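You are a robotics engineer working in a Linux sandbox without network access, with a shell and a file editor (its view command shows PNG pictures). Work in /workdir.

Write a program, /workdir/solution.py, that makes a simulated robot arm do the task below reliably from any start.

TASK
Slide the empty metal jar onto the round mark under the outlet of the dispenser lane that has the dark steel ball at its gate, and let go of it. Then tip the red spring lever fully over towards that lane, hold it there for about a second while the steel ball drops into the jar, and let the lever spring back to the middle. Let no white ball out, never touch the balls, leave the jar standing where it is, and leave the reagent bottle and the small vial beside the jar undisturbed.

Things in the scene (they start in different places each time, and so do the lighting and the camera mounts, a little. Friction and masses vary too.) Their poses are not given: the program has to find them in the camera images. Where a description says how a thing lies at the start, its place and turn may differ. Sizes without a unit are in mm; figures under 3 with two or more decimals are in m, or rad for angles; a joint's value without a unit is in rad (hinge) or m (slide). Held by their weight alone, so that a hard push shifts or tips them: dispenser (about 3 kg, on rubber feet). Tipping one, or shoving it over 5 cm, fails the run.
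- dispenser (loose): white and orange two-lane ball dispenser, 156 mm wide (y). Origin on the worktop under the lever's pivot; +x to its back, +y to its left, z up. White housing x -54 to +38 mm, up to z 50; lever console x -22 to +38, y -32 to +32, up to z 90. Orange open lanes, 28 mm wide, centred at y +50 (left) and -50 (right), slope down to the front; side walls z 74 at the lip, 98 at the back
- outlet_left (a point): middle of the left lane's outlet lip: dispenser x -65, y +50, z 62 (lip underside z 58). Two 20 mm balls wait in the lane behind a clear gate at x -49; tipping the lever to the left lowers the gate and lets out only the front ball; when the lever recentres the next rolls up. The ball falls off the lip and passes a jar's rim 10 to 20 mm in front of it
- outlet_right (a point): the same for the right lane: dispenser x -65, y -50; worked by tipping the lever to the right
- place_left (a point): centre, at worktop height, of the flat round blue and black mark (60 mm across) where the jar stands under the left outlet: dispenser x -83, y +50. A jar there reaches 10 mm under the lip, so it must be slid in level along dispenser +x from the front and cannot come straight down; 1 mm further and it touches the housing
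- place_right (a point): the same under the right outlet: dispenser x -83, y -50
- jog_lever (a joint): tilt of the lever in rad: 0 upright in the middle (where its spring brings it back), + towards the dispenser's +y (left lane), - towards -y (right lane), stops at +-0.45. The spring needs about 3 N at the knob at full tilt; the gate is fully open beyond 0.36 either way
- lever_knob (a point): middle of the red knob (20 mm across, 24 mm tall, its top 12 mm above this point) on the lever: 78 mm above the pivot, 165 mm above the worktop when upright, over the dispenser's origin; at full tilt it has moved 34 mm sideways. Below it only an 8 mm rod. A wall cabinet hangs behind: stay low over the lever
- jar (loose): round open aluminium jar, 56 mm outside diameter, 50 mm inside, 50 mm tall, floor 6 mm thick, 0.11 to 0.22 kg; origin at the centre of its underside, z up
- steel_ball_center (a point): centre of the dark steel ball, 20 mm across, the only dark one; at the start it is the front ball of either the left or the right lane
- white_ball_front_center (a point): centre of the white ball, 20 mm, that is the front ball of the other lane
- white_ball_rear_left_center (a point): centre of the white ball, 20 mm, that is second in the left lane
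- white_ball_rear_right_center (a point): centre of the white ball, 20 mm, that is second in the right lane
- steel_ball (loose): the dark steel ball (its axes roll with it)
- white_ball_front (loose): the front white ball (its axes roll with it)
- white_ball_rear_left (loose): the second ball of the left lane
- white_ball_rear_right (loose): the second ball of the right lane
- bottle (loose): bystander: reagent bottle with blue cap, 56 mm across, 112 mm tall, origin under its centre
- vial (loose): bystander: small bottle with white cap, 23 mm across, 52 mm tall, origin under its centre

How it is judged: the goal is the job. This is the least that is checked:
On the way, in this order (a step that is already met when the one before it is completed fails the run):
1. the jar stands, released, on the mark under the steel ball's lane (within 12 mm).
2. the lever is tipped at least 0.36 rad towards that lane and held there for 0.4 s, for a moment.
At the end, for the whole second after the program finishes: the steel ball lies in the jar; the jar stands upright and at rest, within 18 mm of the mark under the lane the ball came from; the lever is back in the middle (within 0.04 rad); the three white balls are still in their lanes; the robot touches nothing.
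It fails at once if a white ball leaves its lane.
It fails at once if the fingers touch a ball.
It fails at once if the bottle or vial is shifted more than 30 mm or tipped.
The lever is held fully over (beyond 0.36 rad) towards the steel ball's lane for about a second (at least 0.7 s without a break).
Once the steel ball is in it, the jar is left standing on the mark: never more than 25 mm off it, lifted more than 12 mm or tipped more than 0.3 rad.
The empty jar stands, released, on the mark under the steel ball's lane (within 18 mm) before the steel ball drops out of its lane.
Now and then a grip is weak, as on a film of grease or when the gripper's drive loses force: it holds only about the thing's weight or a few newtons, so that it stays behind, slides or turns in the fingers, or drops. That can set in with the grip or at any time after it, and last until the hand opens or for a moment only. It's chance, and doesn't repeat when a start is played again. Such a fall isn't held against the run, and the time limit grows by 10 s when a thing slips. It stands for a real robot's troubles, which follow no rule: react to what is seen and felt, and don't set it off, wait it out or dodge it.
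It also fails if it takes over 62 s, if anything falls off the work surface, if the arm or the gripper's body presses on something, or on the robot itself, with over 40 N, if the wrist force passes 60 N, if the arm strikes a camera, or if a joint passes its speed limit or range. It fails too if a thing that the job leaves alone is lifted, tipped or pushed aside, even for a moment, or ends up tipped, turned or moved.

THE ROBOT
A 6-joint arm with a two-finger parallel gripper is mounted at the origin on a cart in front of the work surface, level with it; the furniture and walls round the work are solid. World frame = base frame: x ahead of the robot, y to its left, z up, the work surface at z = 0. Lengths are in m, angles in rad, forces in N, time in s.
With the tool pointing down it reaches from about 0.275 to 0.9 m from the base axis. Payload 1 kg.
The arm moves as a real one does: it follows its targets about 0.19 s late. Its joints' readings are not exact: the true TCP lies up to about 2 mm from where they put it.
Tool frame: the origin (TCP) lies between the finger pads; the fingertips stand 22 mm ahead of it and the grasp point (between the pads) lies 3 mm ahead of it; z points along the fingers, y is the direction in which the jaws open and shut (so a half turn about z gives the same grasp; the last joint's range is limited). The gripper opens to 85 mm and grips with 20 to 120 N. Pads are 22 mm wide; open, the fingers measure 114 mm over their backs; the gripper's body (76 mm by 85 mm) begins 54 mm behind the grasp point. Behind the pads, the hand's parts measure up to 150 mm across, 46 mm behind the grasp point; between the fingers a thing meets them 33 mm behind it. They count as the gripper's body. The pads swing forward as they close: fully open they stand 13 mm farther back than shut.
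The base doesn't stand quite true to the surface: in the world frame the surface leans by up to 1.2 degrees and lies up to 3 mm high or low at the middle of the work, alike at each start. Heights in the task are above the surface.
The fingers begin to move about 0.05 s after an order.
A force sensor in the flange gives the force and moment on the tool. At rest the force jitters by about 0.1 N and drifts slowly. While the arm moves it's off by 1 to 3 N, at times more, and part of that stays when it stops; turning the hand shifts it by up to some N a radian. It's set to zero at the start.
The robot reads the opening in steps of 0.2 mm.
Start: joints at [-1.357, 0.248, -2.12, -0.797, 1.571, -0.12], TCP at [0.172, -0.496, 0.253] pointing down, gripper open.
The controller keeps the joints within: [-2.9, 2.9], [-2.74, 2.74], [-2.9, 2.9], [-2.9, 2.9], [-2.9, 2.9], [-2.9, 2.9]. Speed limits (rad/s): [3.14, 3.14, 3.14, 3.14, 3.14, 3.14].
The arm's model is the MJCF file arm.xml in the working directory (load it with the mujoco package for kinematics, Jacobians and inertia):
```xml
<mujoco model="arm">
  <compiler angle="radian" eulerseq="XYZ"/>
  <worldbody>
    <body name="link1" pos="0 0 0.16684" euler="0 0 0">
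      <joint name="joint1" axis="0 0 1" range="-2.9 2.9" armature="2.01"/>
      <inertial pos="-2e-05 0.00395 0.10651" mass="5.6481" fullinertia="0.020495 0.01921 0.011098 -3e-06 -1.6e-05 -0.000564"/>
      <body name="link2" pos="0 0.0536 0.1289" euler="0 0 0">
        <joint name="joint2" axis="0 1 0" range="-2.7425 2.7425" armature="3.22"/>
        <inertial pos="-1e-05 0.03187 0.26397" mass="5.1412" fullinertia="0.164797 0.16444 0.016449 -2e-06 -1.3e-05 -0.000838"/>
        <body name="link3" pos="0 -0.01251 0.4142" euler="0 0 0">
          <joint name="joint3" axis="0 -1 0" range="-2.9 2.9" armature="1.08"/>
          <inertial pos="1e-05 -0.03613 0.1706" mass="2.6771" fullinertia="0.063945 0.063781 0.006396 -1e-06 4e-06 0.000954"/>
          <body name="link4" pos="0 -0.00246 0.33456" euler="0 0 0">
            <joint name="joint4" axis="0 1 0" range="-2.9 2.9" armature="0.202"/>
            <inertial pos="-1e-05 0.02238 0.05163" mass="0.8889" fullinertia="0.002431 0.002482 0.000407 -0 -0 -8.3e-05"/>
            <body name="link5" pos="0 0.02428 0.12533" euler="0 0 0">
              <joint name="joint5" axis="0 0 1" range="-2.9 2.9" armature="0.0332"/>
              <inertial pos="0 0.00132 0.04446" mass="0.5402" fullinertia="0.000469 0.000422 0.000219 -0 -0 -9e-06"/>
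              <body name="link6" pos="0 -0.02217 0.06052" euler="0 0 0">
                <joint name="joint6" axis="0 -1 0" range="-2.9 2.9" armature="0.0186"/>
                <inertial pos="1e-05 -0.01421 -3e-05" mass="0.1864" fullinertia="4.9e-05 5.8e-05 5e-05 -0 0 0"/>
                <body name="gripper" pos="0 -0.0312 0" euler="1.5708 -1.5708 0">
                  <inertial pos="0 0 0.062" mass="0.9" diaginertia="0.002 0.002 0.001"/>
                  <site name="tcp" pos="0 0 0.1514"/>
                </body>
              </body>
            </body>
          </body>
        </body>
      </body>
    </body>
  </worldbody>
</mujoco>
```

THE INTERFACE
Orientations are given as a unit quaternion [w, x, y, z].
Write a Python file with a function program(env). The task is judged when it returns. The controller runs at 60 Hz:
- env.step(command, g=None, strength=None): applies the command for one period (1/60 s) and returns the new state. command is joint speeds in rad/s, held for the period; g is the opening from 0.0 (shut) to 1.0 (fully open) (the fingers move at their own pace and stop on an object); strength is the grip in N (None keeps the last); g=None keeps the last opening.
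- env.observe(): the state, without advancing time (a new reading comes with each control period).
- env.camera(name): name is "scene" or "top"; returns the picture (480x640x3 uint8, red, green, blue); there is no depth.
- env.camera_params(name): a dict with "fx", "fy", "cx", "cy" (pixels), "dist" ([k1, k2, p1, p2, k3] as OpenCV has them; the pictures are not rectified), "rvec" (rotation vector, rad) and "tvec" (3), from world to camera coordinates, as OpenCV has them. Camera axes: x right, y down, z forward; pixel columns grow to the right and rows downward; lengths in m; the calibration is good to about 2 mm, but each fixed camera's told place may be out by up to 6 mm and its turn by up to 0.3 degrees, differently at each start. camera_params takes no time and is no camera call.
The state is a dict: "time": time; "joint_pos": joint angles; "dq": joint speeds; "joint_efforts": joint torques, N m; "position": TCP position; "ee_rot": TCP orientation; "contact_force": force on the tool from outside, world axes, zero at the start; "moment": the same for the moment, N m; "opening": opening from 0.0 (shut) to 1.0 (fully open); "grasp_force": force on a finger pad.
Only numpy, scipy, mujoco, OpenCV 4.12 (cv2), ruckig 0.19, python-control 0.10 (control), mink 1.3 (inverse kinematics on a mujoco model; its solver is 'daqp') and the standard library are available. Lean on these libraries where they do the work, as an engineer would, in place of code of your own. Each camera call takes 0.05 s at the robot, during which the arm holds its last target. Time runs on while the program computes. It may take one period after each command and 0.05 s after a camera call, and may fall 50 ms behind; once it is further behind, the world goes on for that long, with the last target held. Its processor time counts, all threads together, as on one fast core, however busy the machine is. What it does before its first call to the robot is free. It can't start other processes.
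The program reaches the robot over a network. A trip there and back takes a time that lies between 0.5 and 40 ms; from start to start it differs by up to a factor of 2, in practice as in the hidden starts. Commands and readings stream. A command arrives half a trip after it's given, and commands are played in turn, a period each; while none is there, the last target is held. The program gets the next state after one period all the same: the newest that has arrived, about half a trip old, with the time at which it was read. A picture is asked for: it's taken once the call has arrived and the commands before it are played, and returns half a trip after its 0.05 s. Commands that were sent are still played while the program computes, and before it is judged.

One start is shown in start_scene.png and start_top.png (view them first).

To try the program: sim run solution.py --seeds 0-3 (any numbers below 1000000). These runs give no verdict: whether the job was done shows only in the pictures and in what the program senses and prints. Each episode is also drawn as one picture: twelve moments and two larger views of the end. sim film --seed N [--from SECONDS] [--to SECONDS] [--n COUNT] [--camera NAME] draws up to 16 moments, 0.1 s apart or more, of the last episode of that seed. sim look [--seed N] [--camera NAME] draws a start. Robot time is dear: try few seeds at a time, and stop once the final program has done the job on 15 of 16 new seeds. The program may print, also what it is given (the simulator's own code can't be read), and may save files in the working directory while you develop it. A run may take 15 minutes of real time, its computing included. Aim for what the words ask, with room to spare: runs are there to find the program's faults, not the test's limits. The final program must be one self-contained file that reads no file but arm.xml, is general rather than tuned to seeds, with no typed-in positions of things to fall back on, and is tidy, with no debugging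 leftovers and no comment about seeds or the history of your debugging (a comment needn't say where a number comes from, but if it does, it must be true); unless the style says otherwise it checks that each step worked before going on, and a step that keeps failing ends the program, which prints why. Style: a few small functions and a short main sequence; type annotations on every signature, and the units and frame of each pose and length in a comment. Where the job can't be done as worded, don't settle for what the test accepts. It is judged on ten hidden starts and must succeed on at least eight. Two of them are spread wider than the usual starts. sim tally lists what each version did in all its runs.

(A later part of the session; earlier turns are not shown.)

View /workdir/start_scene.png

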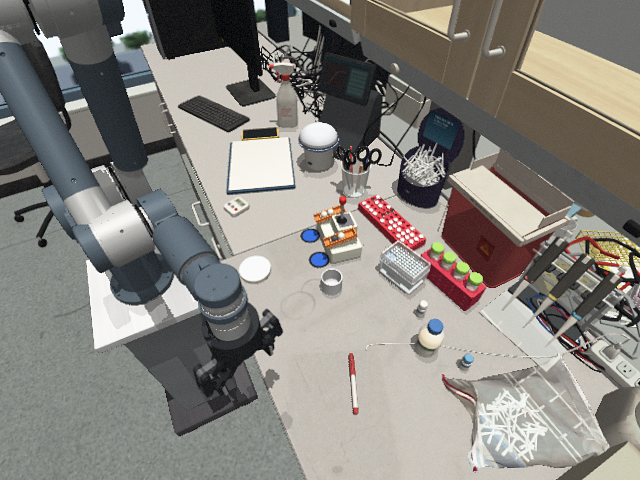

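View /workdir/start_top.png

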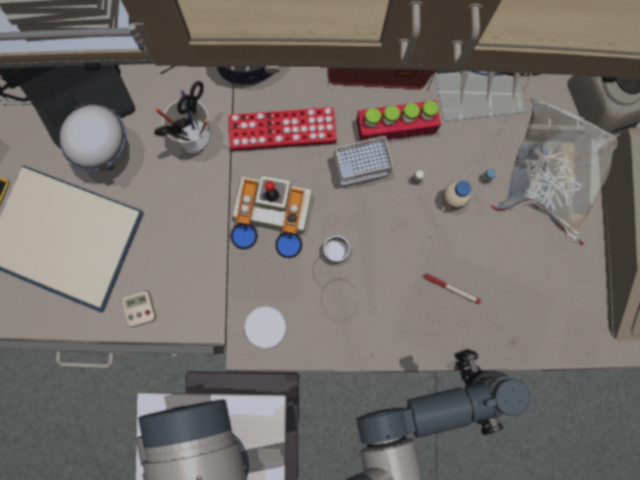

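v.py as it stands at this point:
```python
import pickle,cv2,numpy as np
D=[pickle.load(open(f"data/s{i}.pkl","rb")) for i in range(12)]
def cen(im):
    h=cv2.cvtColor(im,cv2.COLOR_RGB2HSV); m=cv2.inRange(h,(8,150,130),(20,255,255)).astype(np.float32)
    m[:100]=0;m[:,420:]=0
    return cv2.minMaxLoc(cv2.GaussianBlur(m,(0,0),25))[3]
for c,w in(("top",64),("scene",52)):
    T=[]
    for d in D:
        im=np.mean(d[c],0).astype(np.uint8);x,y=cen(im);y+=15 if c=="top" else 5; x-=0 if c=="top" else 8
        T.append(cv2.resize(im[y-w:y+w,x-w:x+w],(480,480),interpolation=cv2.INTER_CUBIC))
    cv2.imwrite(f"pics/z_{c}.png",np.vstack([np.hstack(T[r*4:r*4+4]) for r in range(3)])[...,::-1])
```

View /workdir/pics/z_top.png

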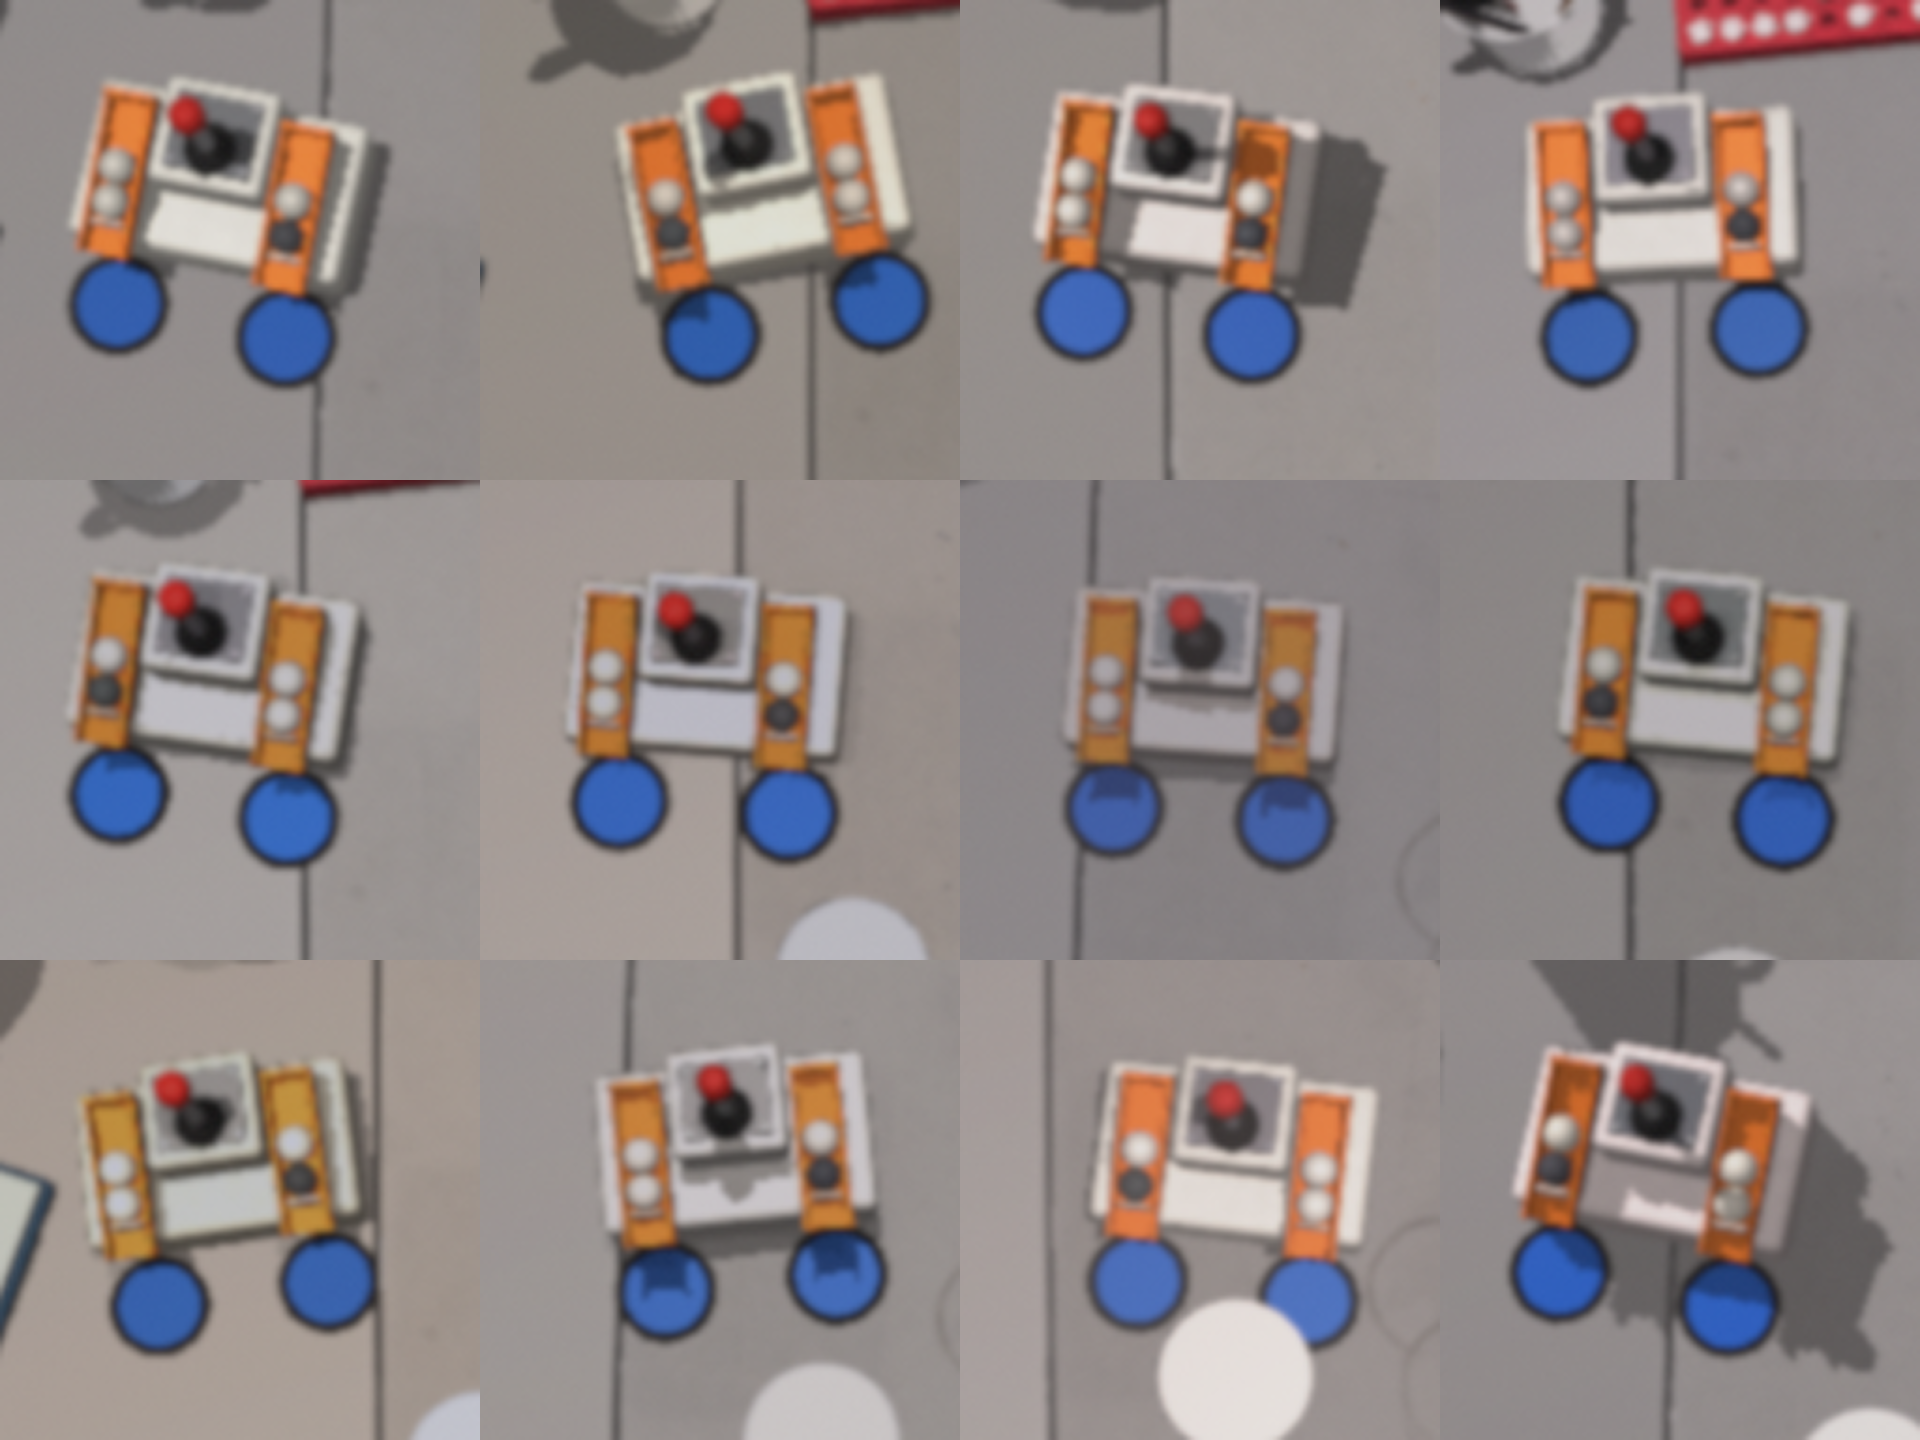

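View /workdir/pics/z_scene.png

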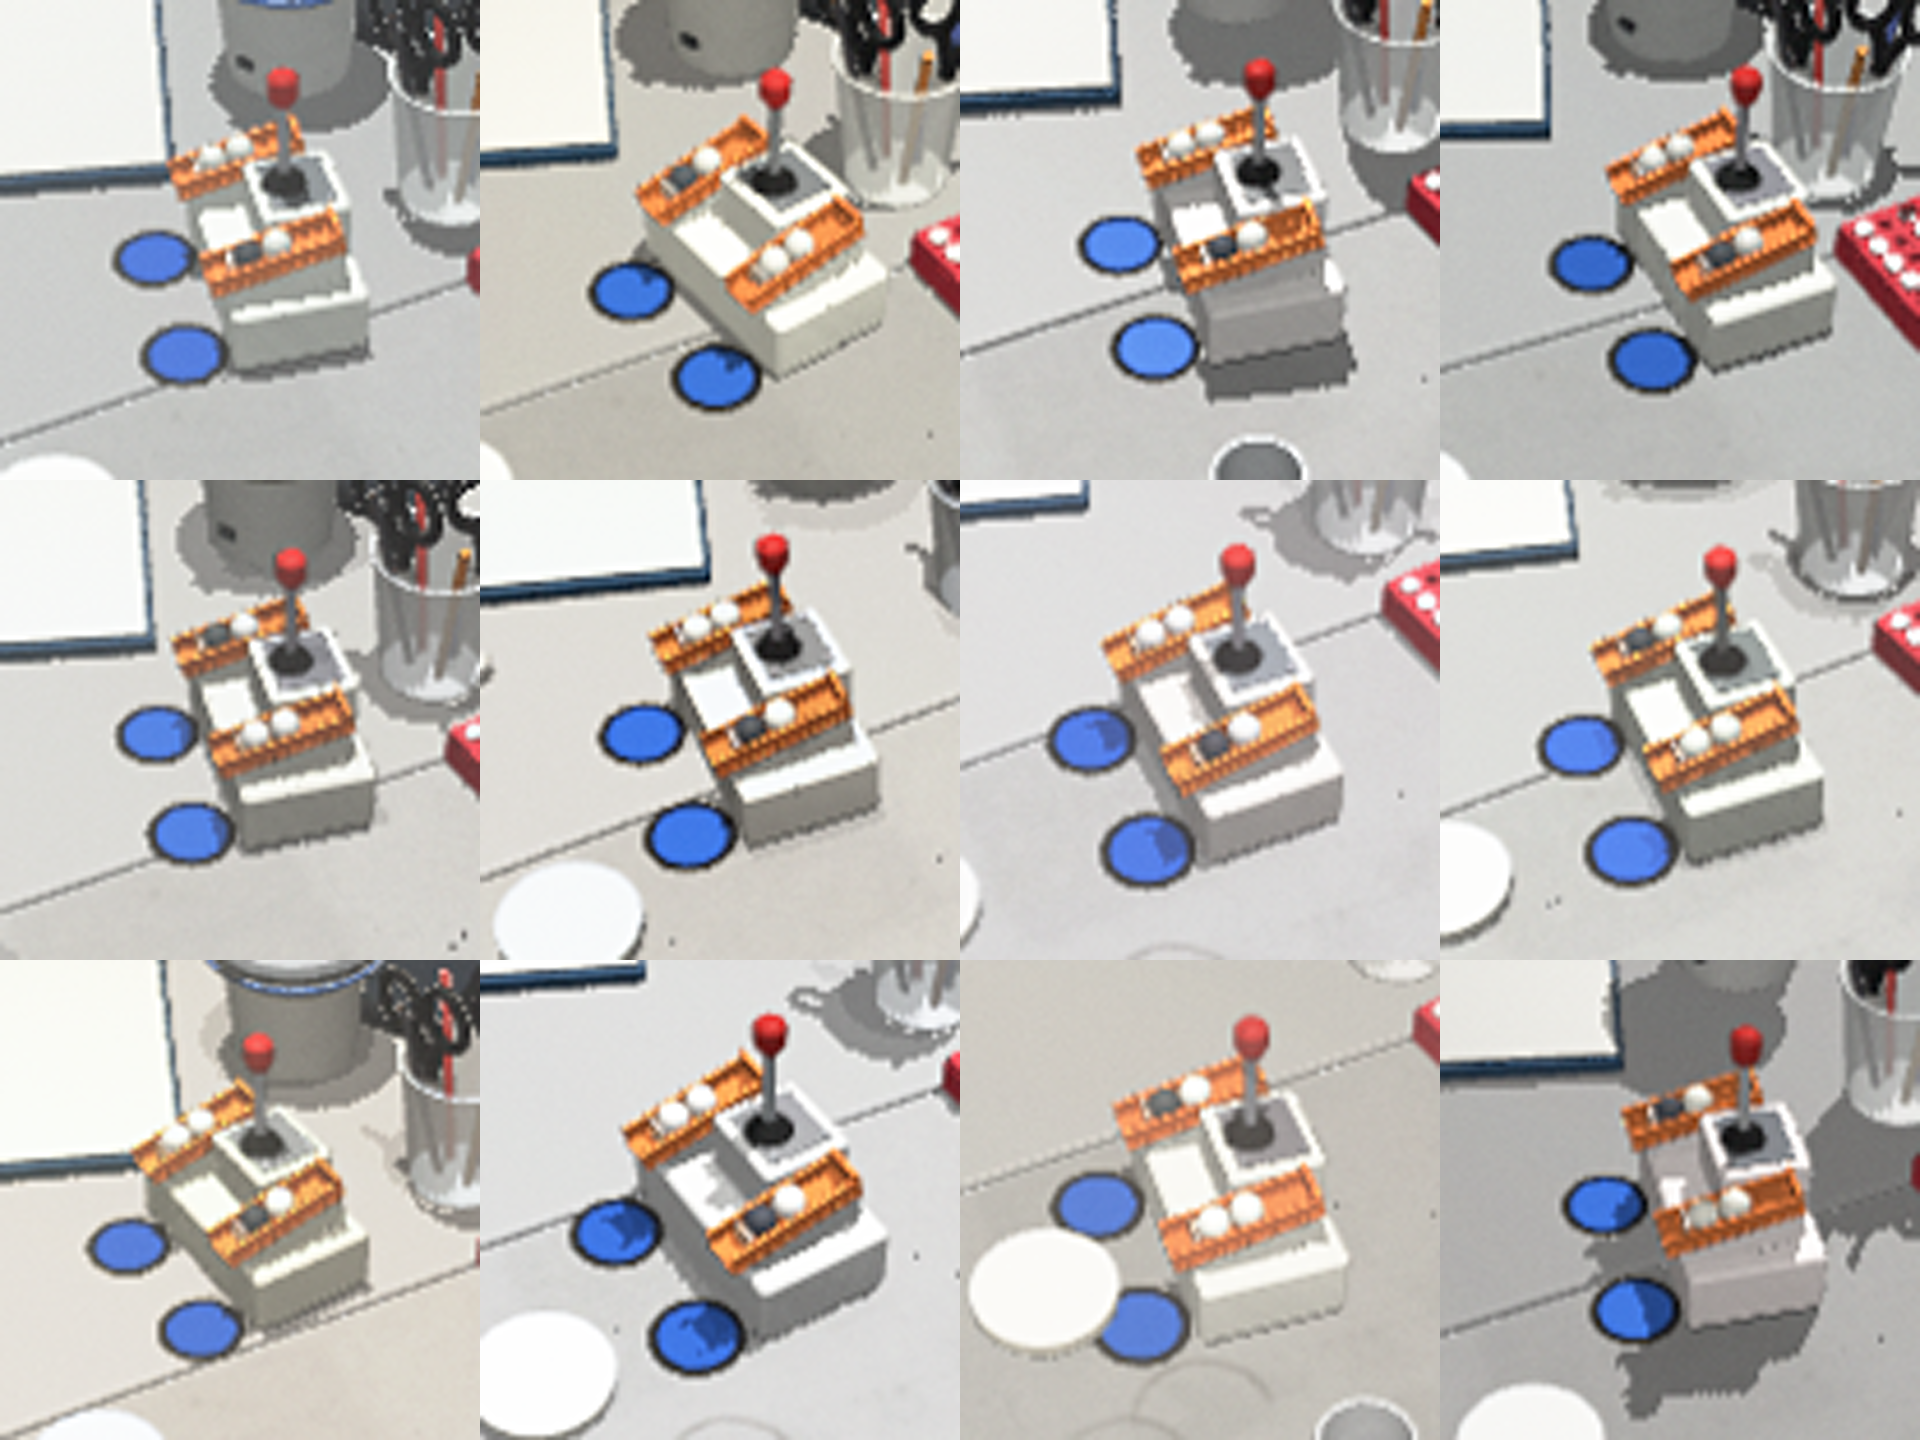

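```bash
cd /workdir; cat > v.py <<'E'
import pickle,cv2,numpy as np
D=[pickle.load(open(f"data/s{i}.pkl","rb")) for i in range(12)]
def proj(p,P):
    R=cv2.Rodrigues(p["rvec"])[0];c=P@R.T+p["tvec"];n=c[...,:2]/c[...,2:];n=n*(1+p["dist"][0]*(n**2).sum(-1,keepdims=True))
    return (n*[p["fx"],p["fy"]]+[p["cx"],p["cy"]]).astype(np.float32)
X,Y=np.meshgrid(np.arange(.72,.24,-.001),np.arange(.05,-.55,-.001),indexing="ij")
for c in("top","scene"):
    T=[cv2.remap(d[c][0],proj(d[c+"_p"],np.dstack([X,Y,0*X+.05])),None,cv2.INTER_CUBIC) for d in D]
    cv2.imwrite(f"pics/z_{c}.png",np.vstack([np.hstack(T[r*3:r*3+3]) for r in range(4)])[...,::-1])
E
python3 v.py
```

View /workdir/pics/z_top.png

View /workdir/pics/z_scene.png

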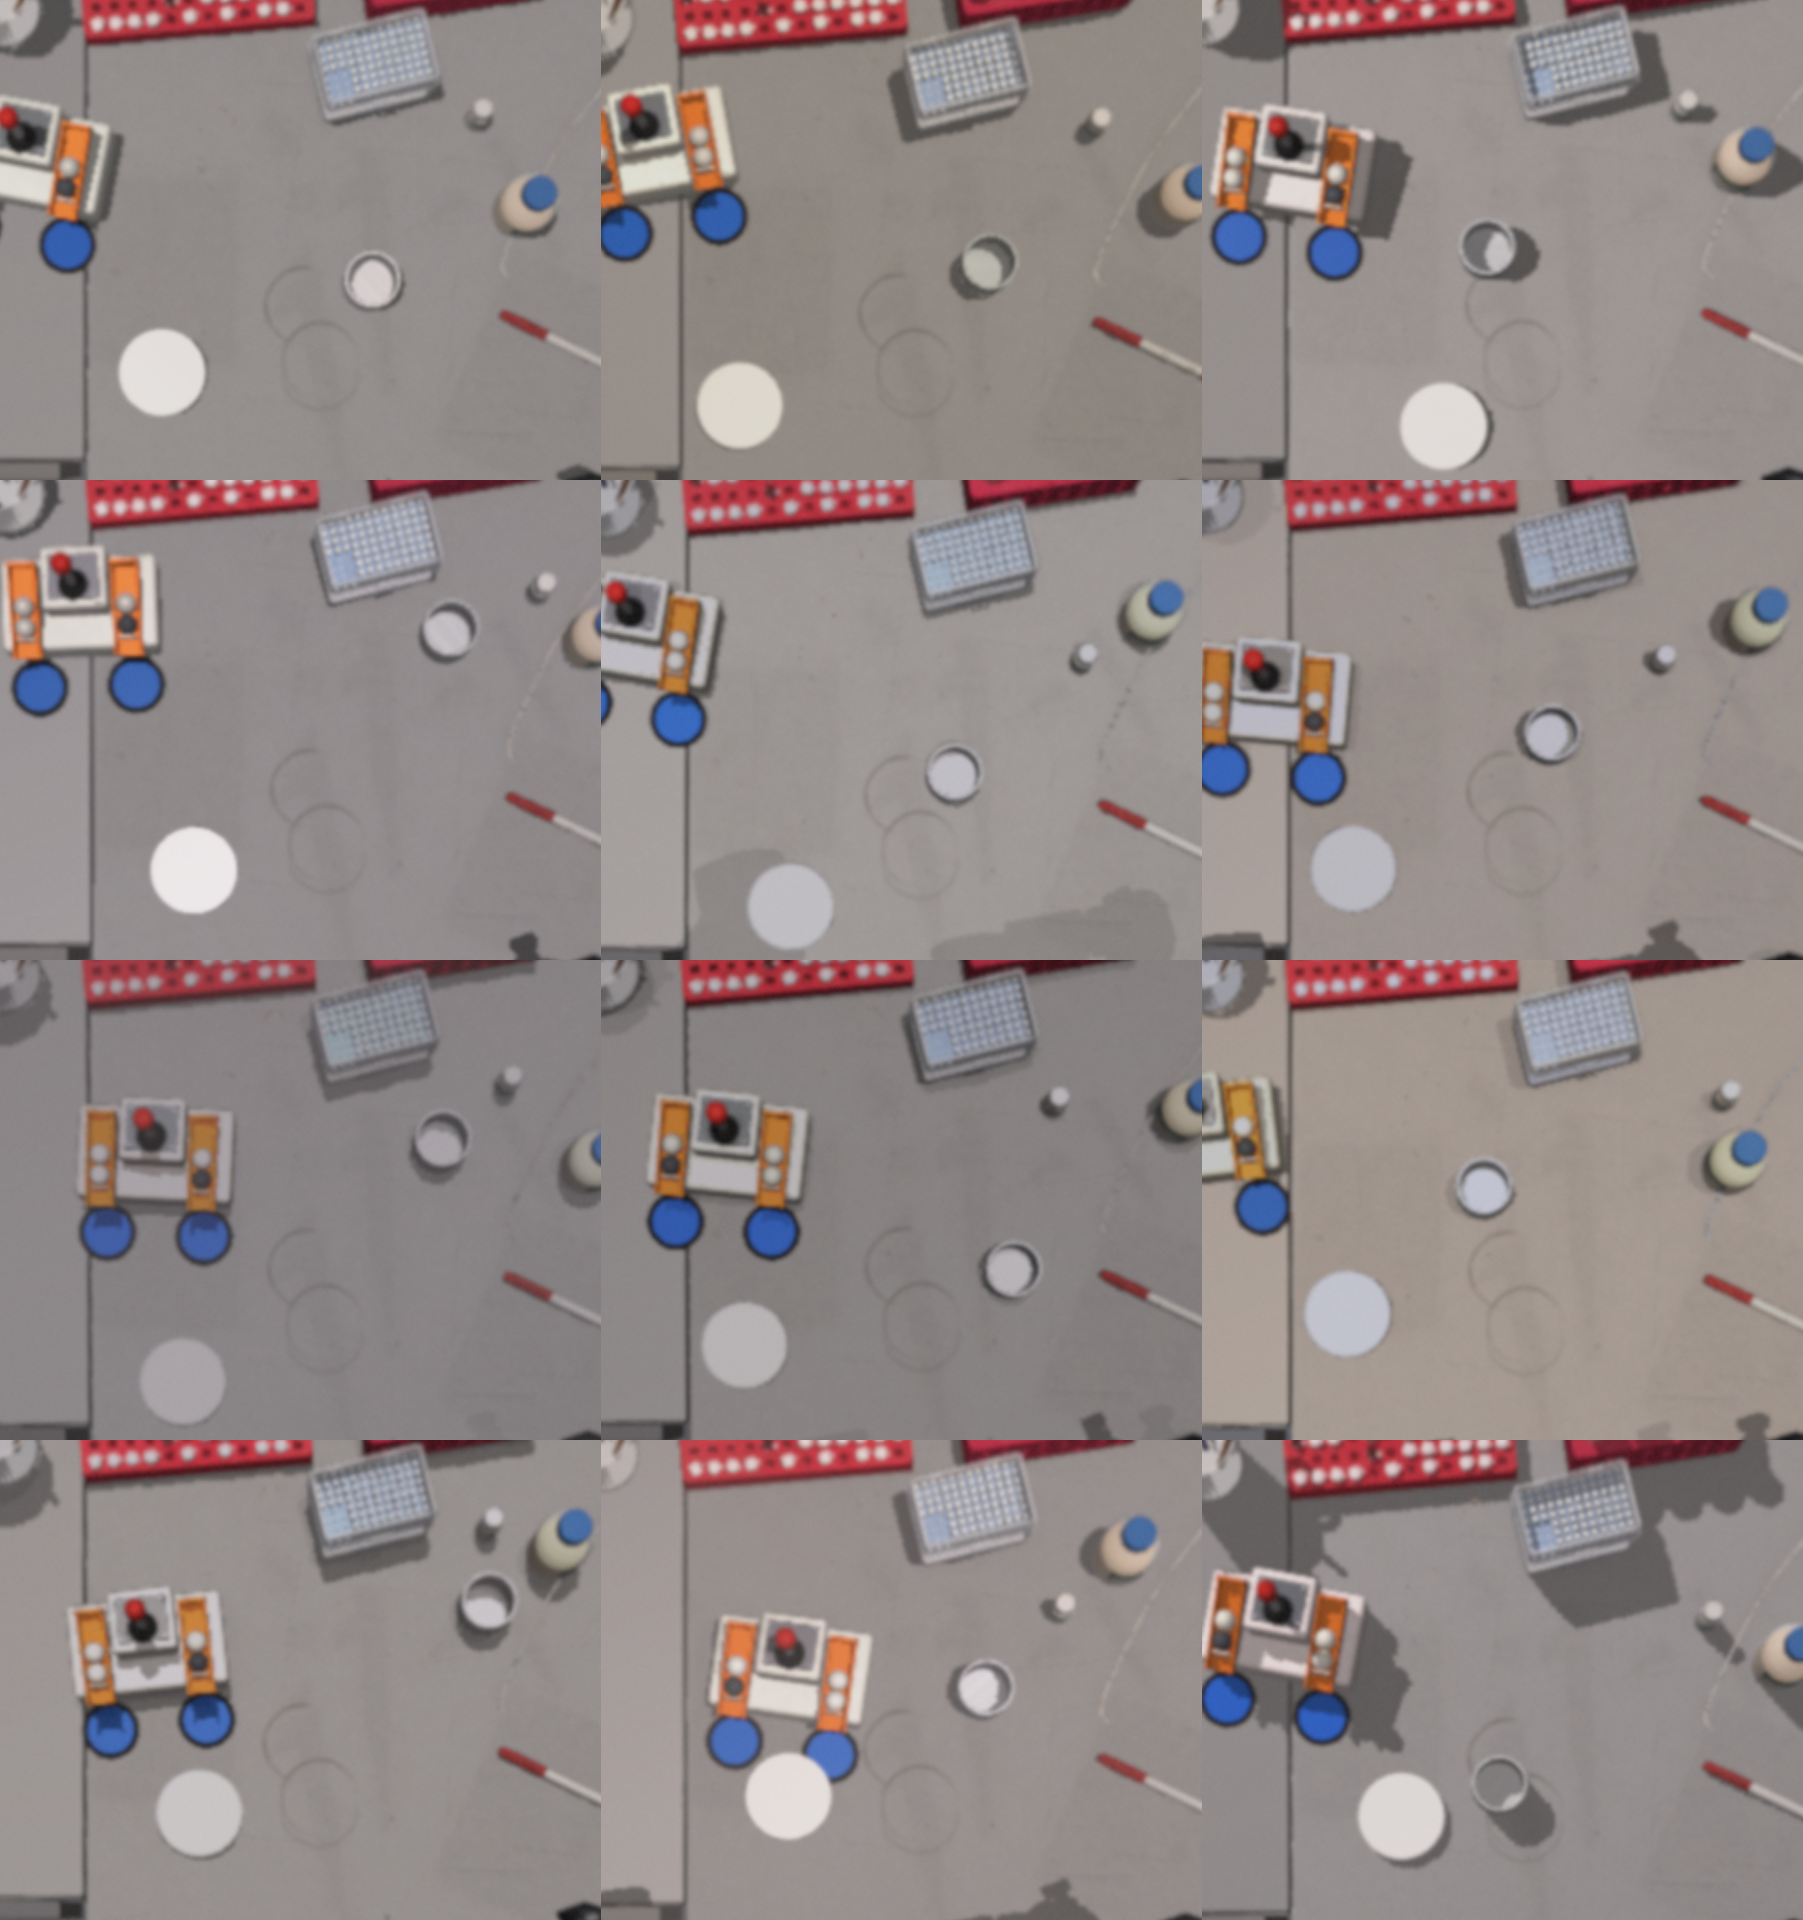

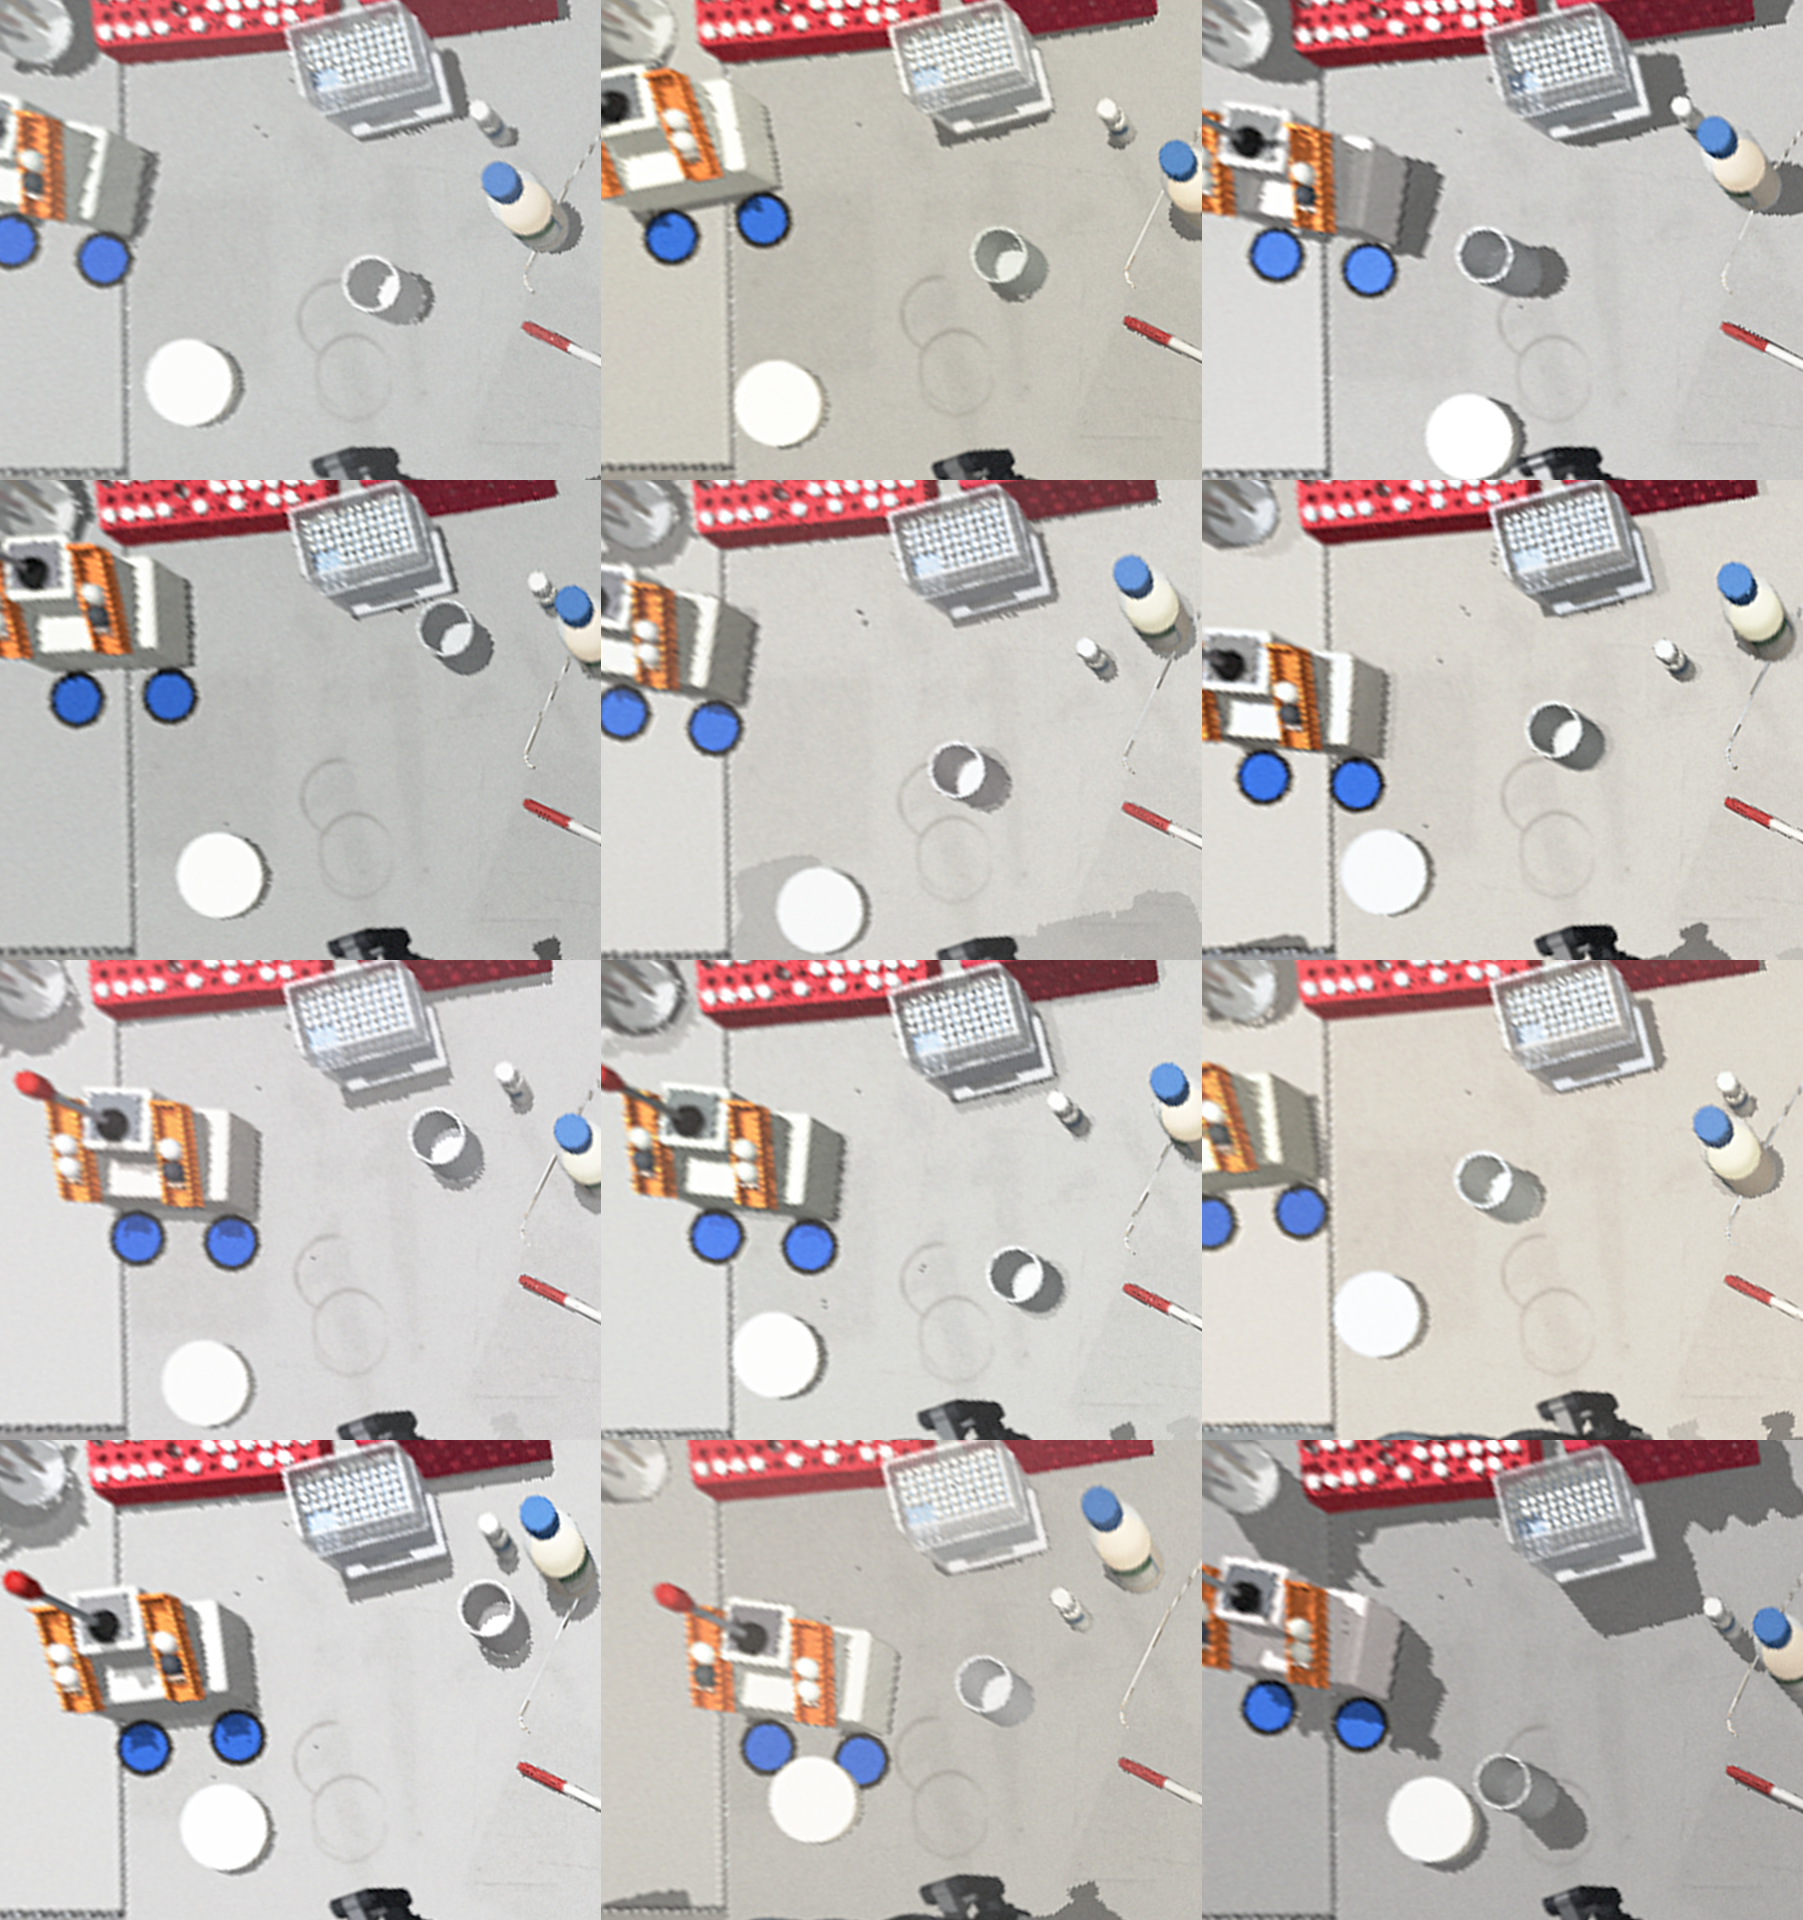

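```bash
cd /workdir; cat > vis.py <<'E'
from typing import Any, Callable, NamedTuple
import cv2, numpy as np
from scipy import ndimage
Array=np.ndarray
JAR_HEIGHT=.05; RIM_RADIUS=.0265; MARK_RING=.0285; KNOB_Z=.165; MARK_X=-.083; LANE_Y=.05
CELL=.002
def grid(x0,x1,y0,y1,step): return np.stack(np.meshgrid(np.arange(x0,x1,step),np.arange(y0,y1,step),indexing="ij"),-1)
AREA=grid(.22,.78,-.66,.34,CELL)
class View(NamedTuple):
    image: Array
    params: dict
def sample(view,xy,z):
    p=view.params
    rot=cv2.Rodrigues(np.asarray(p["rvec"],float))[0]
    cam=xy@rot[:,:2].T+z*rot[:,2]+p["tvec"]
    n=cam[...,:2]/cam[...,2:]
    r2=(n**2).sum(-1,keepdims=True)
    k1,k2,_,_,k3=p["dist"]
    px=n*(1+r2*(k1+r2*(k2+r2*k3)))*[p["fx"],p["fy"]]+[p["cx"],p["cy"]]
    return cv2.remap(view.image,px.astype(np.float32),None,cv2.INTER_CUBIC,borderMode=cv2.BORDER_REPLICATE)
def around(xy,half,step): return xy+grid(-half,half,-half,half,step)
def on_circle(layer,radius):
    h,w=layer.shape
    return np.array([cv2.warpAffine(layer,np.array([[1,0,radius*np.cos(a)],[0,1,radius*np.sin(a)]]),(w,h),borderMode=cv2.BORDER_REPLICATE) for a in np.linspace(0,2*np.pi,32,endpoint=False)])
def ridge(rgb,radius,step):
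    grey=np.log(np.maximum(rgb.mean(-1),0)+20)
    inner,mid,outer=(on_circle(grey,(radius+d)/step) for d in(-.004,0,.004))
    return mid-inner,mid-outer
def rim_score(view,xy):
    rgb=sample(view,xy,JAR_HEIGHT)
    a,b=ridge(rgb,RIM_RADIUS,xy[1,0,0]-xy[0,0,0])
    return (np.tanh(a/.1)+np.tanh(b/.1)).mean(0)/2
def blueness(rgb): return np.clip((rgb[...,2]-rgb[...,0])/(rgb[...,2]+20)*5-.75,0,1)
def mark_score(view,xy):
    rgb=sample(view,xy,0.);step=xy[1,0,0]-xy[0,0,0]
    a,b=ridge(rgb[...,2:],MARK_RING,step)
    return -(np.tanh(a/.4)+np.tanh(b/.4)).mean(0)/2*on_circle(blueness(rgb),.018/step).mean(0)
def knob_score(view,xy):
    rgb=sample(view,xy,KNOB_Z);step=xy[1,0,0]-xy[0,0,0]
    r,g,b=np.moveaxis(rgb,-1,0)
    red=np.clip((r-g-2*abs(g-b))/(r+20)*3,0,1)
    return ndimage.gaussian_filter(red,.006/step)-ndimage.gaussian_filter(red,.012/step)
def peak(score,xy):
    i=np.unravel_index(score.argmax(),score.shape);return xy[i],score[i]
E
cat > t.py <<'E'
from vis import *
import pickle,time
np.set_printoptions(precision=1,suppress=True,linewidth=200)
for s in range(12):
    d=pickle.load(open(f"data/s{s}.pkl","rb"))
    V=[View(np.mean(d[c],0).astype(np.float32),d[c+"_p"]) for c in("top","scene")]
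    t=time.process_time();print("seed",s)
    def both(f): return np.min([ndimage.maximum_filter(f(v,AREA),9) for v in V],0)
    def ref(f,p):
        g=around(p,.055,.0005 if 0 else .001); o=[peak(f(v,g)*(np.linalg.norm(g-p,axis=-1)<.022),g) for v in V]
        print("   ",f.__name__,o[0][0]*1e3,(o[1][0]-o[0][0])*1e3,"%.2f %.2f"%(o[0][1],o[1][1]),end="");return o
    S=both(rim_score);p,a=peak(S,AREA);ref(rim_score,p);p2,b=peak(S*(np.linalg.norm(AREA-p,axis=-1)>.04),AREA);print(" 2nd",p2*1e3,"%.2f"%b)
    S=both(mark_score);M=[]
    for k in range(2):
        p,a=peak(S,AREA);M.append(ref(mark_score,p));S=S*(np.linalg.norm(AREA-p,axis=-1)>.05)
    print(" 3rd %.2f"%S.max())
    M.sort(key=lambda m:-m[0][0][1]);O=[]
    for c in range(2):
        l=M[0][c][0]-M[1][c][0];n=np.linalg.norm(l);l/=n;O.append((M[0][c][0]+M[1][c][0])/2+.083*np.array([l[1],-l[0]]));print("    sep %.1f yaw %.1f"%(n*1e3,np.degrees(np.arctan2(-l[0],l[1]))),end="")
    k=ref(knob_score,O[0]);print((k[0][0]-O[0])*1e3,(k[1][0]-O[1])*1e3,time.process_time()-t)
E
python3 t.py
```

```text
seed 0
    rim_score [ 442. -322.] [-4.  2.] 0.62 0.87 2nd [ 718. -150.] 0.32
    mark_score [504.  87.] [-5.  6.] 0.66 0.69    mark_score [484. -11.] [-4.  5.] 0.67 0.69 3rd 0.02
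    sep 100.0 yaw -11.5    sep 100.8 yaw -10.9    knob_score [572.3  23.4] [ 2. 16.] 0.46 0.39[-3.  2.] [ 3.3 11.5] 1.1343574640000003
seed 1
    rim_score [ 461. -341.] [ 6. -5.] 0.51 0.82 2nd [ 712. -102.] 0.34
    mark_score [514. -63.] [ 6. -7.] 0.70 0.87    mark_score [496.  35.] [ 6. -7.] 0.69 0.80 3rd 0.04
    sep 99.6 yaw 10.4    sep 99.6 yaw 10.4    knob_score [582.6   1. ] [12.  3.] 0.46 0.40[-4.  0.] [ 2. 10.] 1.0223522270000003
seed 2
    rim_score [ 476. -234.] [-10.   3.] 0.66 0.95 2nd [754. -74.] 0.34
    mark_score [477. -78.] [-9.  4.] 0.66 0.81    mark_score [493.  21.] [-8.  4.] 0.67 0.70 3rd 0.02
    sep 100.3 yaw -9.2    sep 100.4 yaw -9.7    knob_score [563.9 -40.7] [-5. 12.] 0.45 0.40[-3.  1.] [0.6 9.8] 1.036454795
seed 3
    rim_score [ 575. -402.] [-1.  9.] 0.46 0.79 2nd [ 740. -196.] 0.31
    mark_score [526. -82.] [-1.  4.] 0.71 0.74    mark_score [522.  18.] [-1.  3.] 0.66 0.67 3rd 0.01
    sep 100.1 yaw 2.3    sep 99.1 yaw 2.3    knob_score [604.9 -26.7] [ 2. 12.] 0.45 0.40[-2.  2.] [ 1.  10.5] 1.0636838319999997
seed 4
    rim_score [ 430. -305.] [2. 1.] 0.44 0.80 2nd [574. -36.] 0.35
    mark_score [490. -21.] [0. 1.] 0.65 0.66    mark_score [507.  77.] [0. 2.] 0.63 0.63 3rd 0.03
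    sep 99.5 yaw -9.8    sep 100.4 yaw -9.7    knob_score [577.3  15.8] [ 5. 11.] 0.46 0.40[-3.  2.] [ 2.  11.4] 1.0863529669999998
seed 5
    rim_score [ 470. -301.] [2. 1.] 0.53 0.80 2nd [ 714. -112.] 0.31
    mark_score [430. -61.] [ 1. -1.] 0.69 0.85    mark_score [439.  38.] [ 0. -1.] 0.65 0.74 3rd 0.02
    sep 99.4 yaw -5.2    sep 99.3 yaw -4.6    knob_score [514.2 -18. ] [3. 7.] 0.45 0.41[-3.  1.] [-0.6  8.2] 1.0642136999999998
seed 6
    rim_score [ 545. -394.] [1. 9.] 0.52 0.82 2nd [ 716. -112.] 0.30
    mark_score [ 452. -151.] [1. 6.] 0.58 0.79    mark_score [456. -51.] [2. 6.] 0.56 0.73 3rd 0.01
    sep 100.1 yaw -2.3    sep 100.1 yaw -2.9    knob_score [ 533.9 -103.3] [ 5. 12.] 0.45 0.41[-3.  1.] [0.5 7.8] 1.1142435099999997
seed 7
    rim_score [ 413. -364.] [-6.  2.] 0.53 0.78 2nd [ 718. -200.] 0.33
    mark_score [ 456. -118.] [-5.  0.] 0.70 0.81    mark_score [467. -18.] [-5. -1.] 0.71 0.70 3rd 0.02
    sep 100.6 yaw -6.3    sep 99.6 yaw -6.3    knob_score [540.  -76.1] [0. 7.] 0.46 0.41[-4.  1.] [1.  8.6] 0.9812354629999991
seed 8
    rim_score [ 497. -232.] [5. 2.] 0.51 0.83 2nd [574.   4.] 0.31
    mark_score [483.  -4.] [5. 0.] 0.69 0.61    mark_score [471.  96.] [ 6. -1.] 0.68 0.59 3rd 0.01
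    sep 100.7 yaw 6.8    sep 99.6 yaw 6.3    knob_score [556.4  56.9] [ 9. 10.] 0.45 0.41[-3.  1.] [ 0.4 12.2] 0.8972576229999998
seed 9
    rim_score [ 562. -441.] [-9.  6.] 0.57 0.86 2nd [756. -76.] 0.32
    mark_score [438. -55.] [-10.   4.] 0.69 0.82    mark_score [ 449. -154.] [-10.   3.] 0.69 0.87 3rd 0.01
    sep 99.6 yaw 6.3    sep 100.6 yaw 6.3    knob_score [523.  -94.3] [-6. 10.] 0.44 0.42[-3.  1.] [1.  7.6] 1.119903858999999
seed 10
    rim_score [ 474. -337.] [3. 6.] 0.60 0.79 2nd [ 716. -108.] 0.33
    mark_score [426. -79.] [3. 4.] 0.59 0.67    mark_score [ 412. -178.] [3. 4.] 0.37 0.57 3rd 0.01
    sep 100.0 yaw -8.0    sep 100.0 yaw -8.0    knob_score [ 498.2 -140.1] [ 6. 10.] 0.44 0.42[-3.  0.] [0. 6.] 1.05296652
seed 11
    rim_score [ 379. -247.] [ 0. -2.] 0.77 0.96 2nd [ 720. -140.] 0.33
    mark_score [470.  33.] [ 1. -2.] 0.67 0.74    mark_score [452. -65.] [ 1. -2.] 0.63 0.84 3rd 0.02
    sep 99.6 yaw -10.4    sep 99.6 yaw -10.4    knob_score [540.6 -30. ] [4. 5.] 0.42 0.40[-2.  1.] [1. 8.] 1.0946790780000004
```

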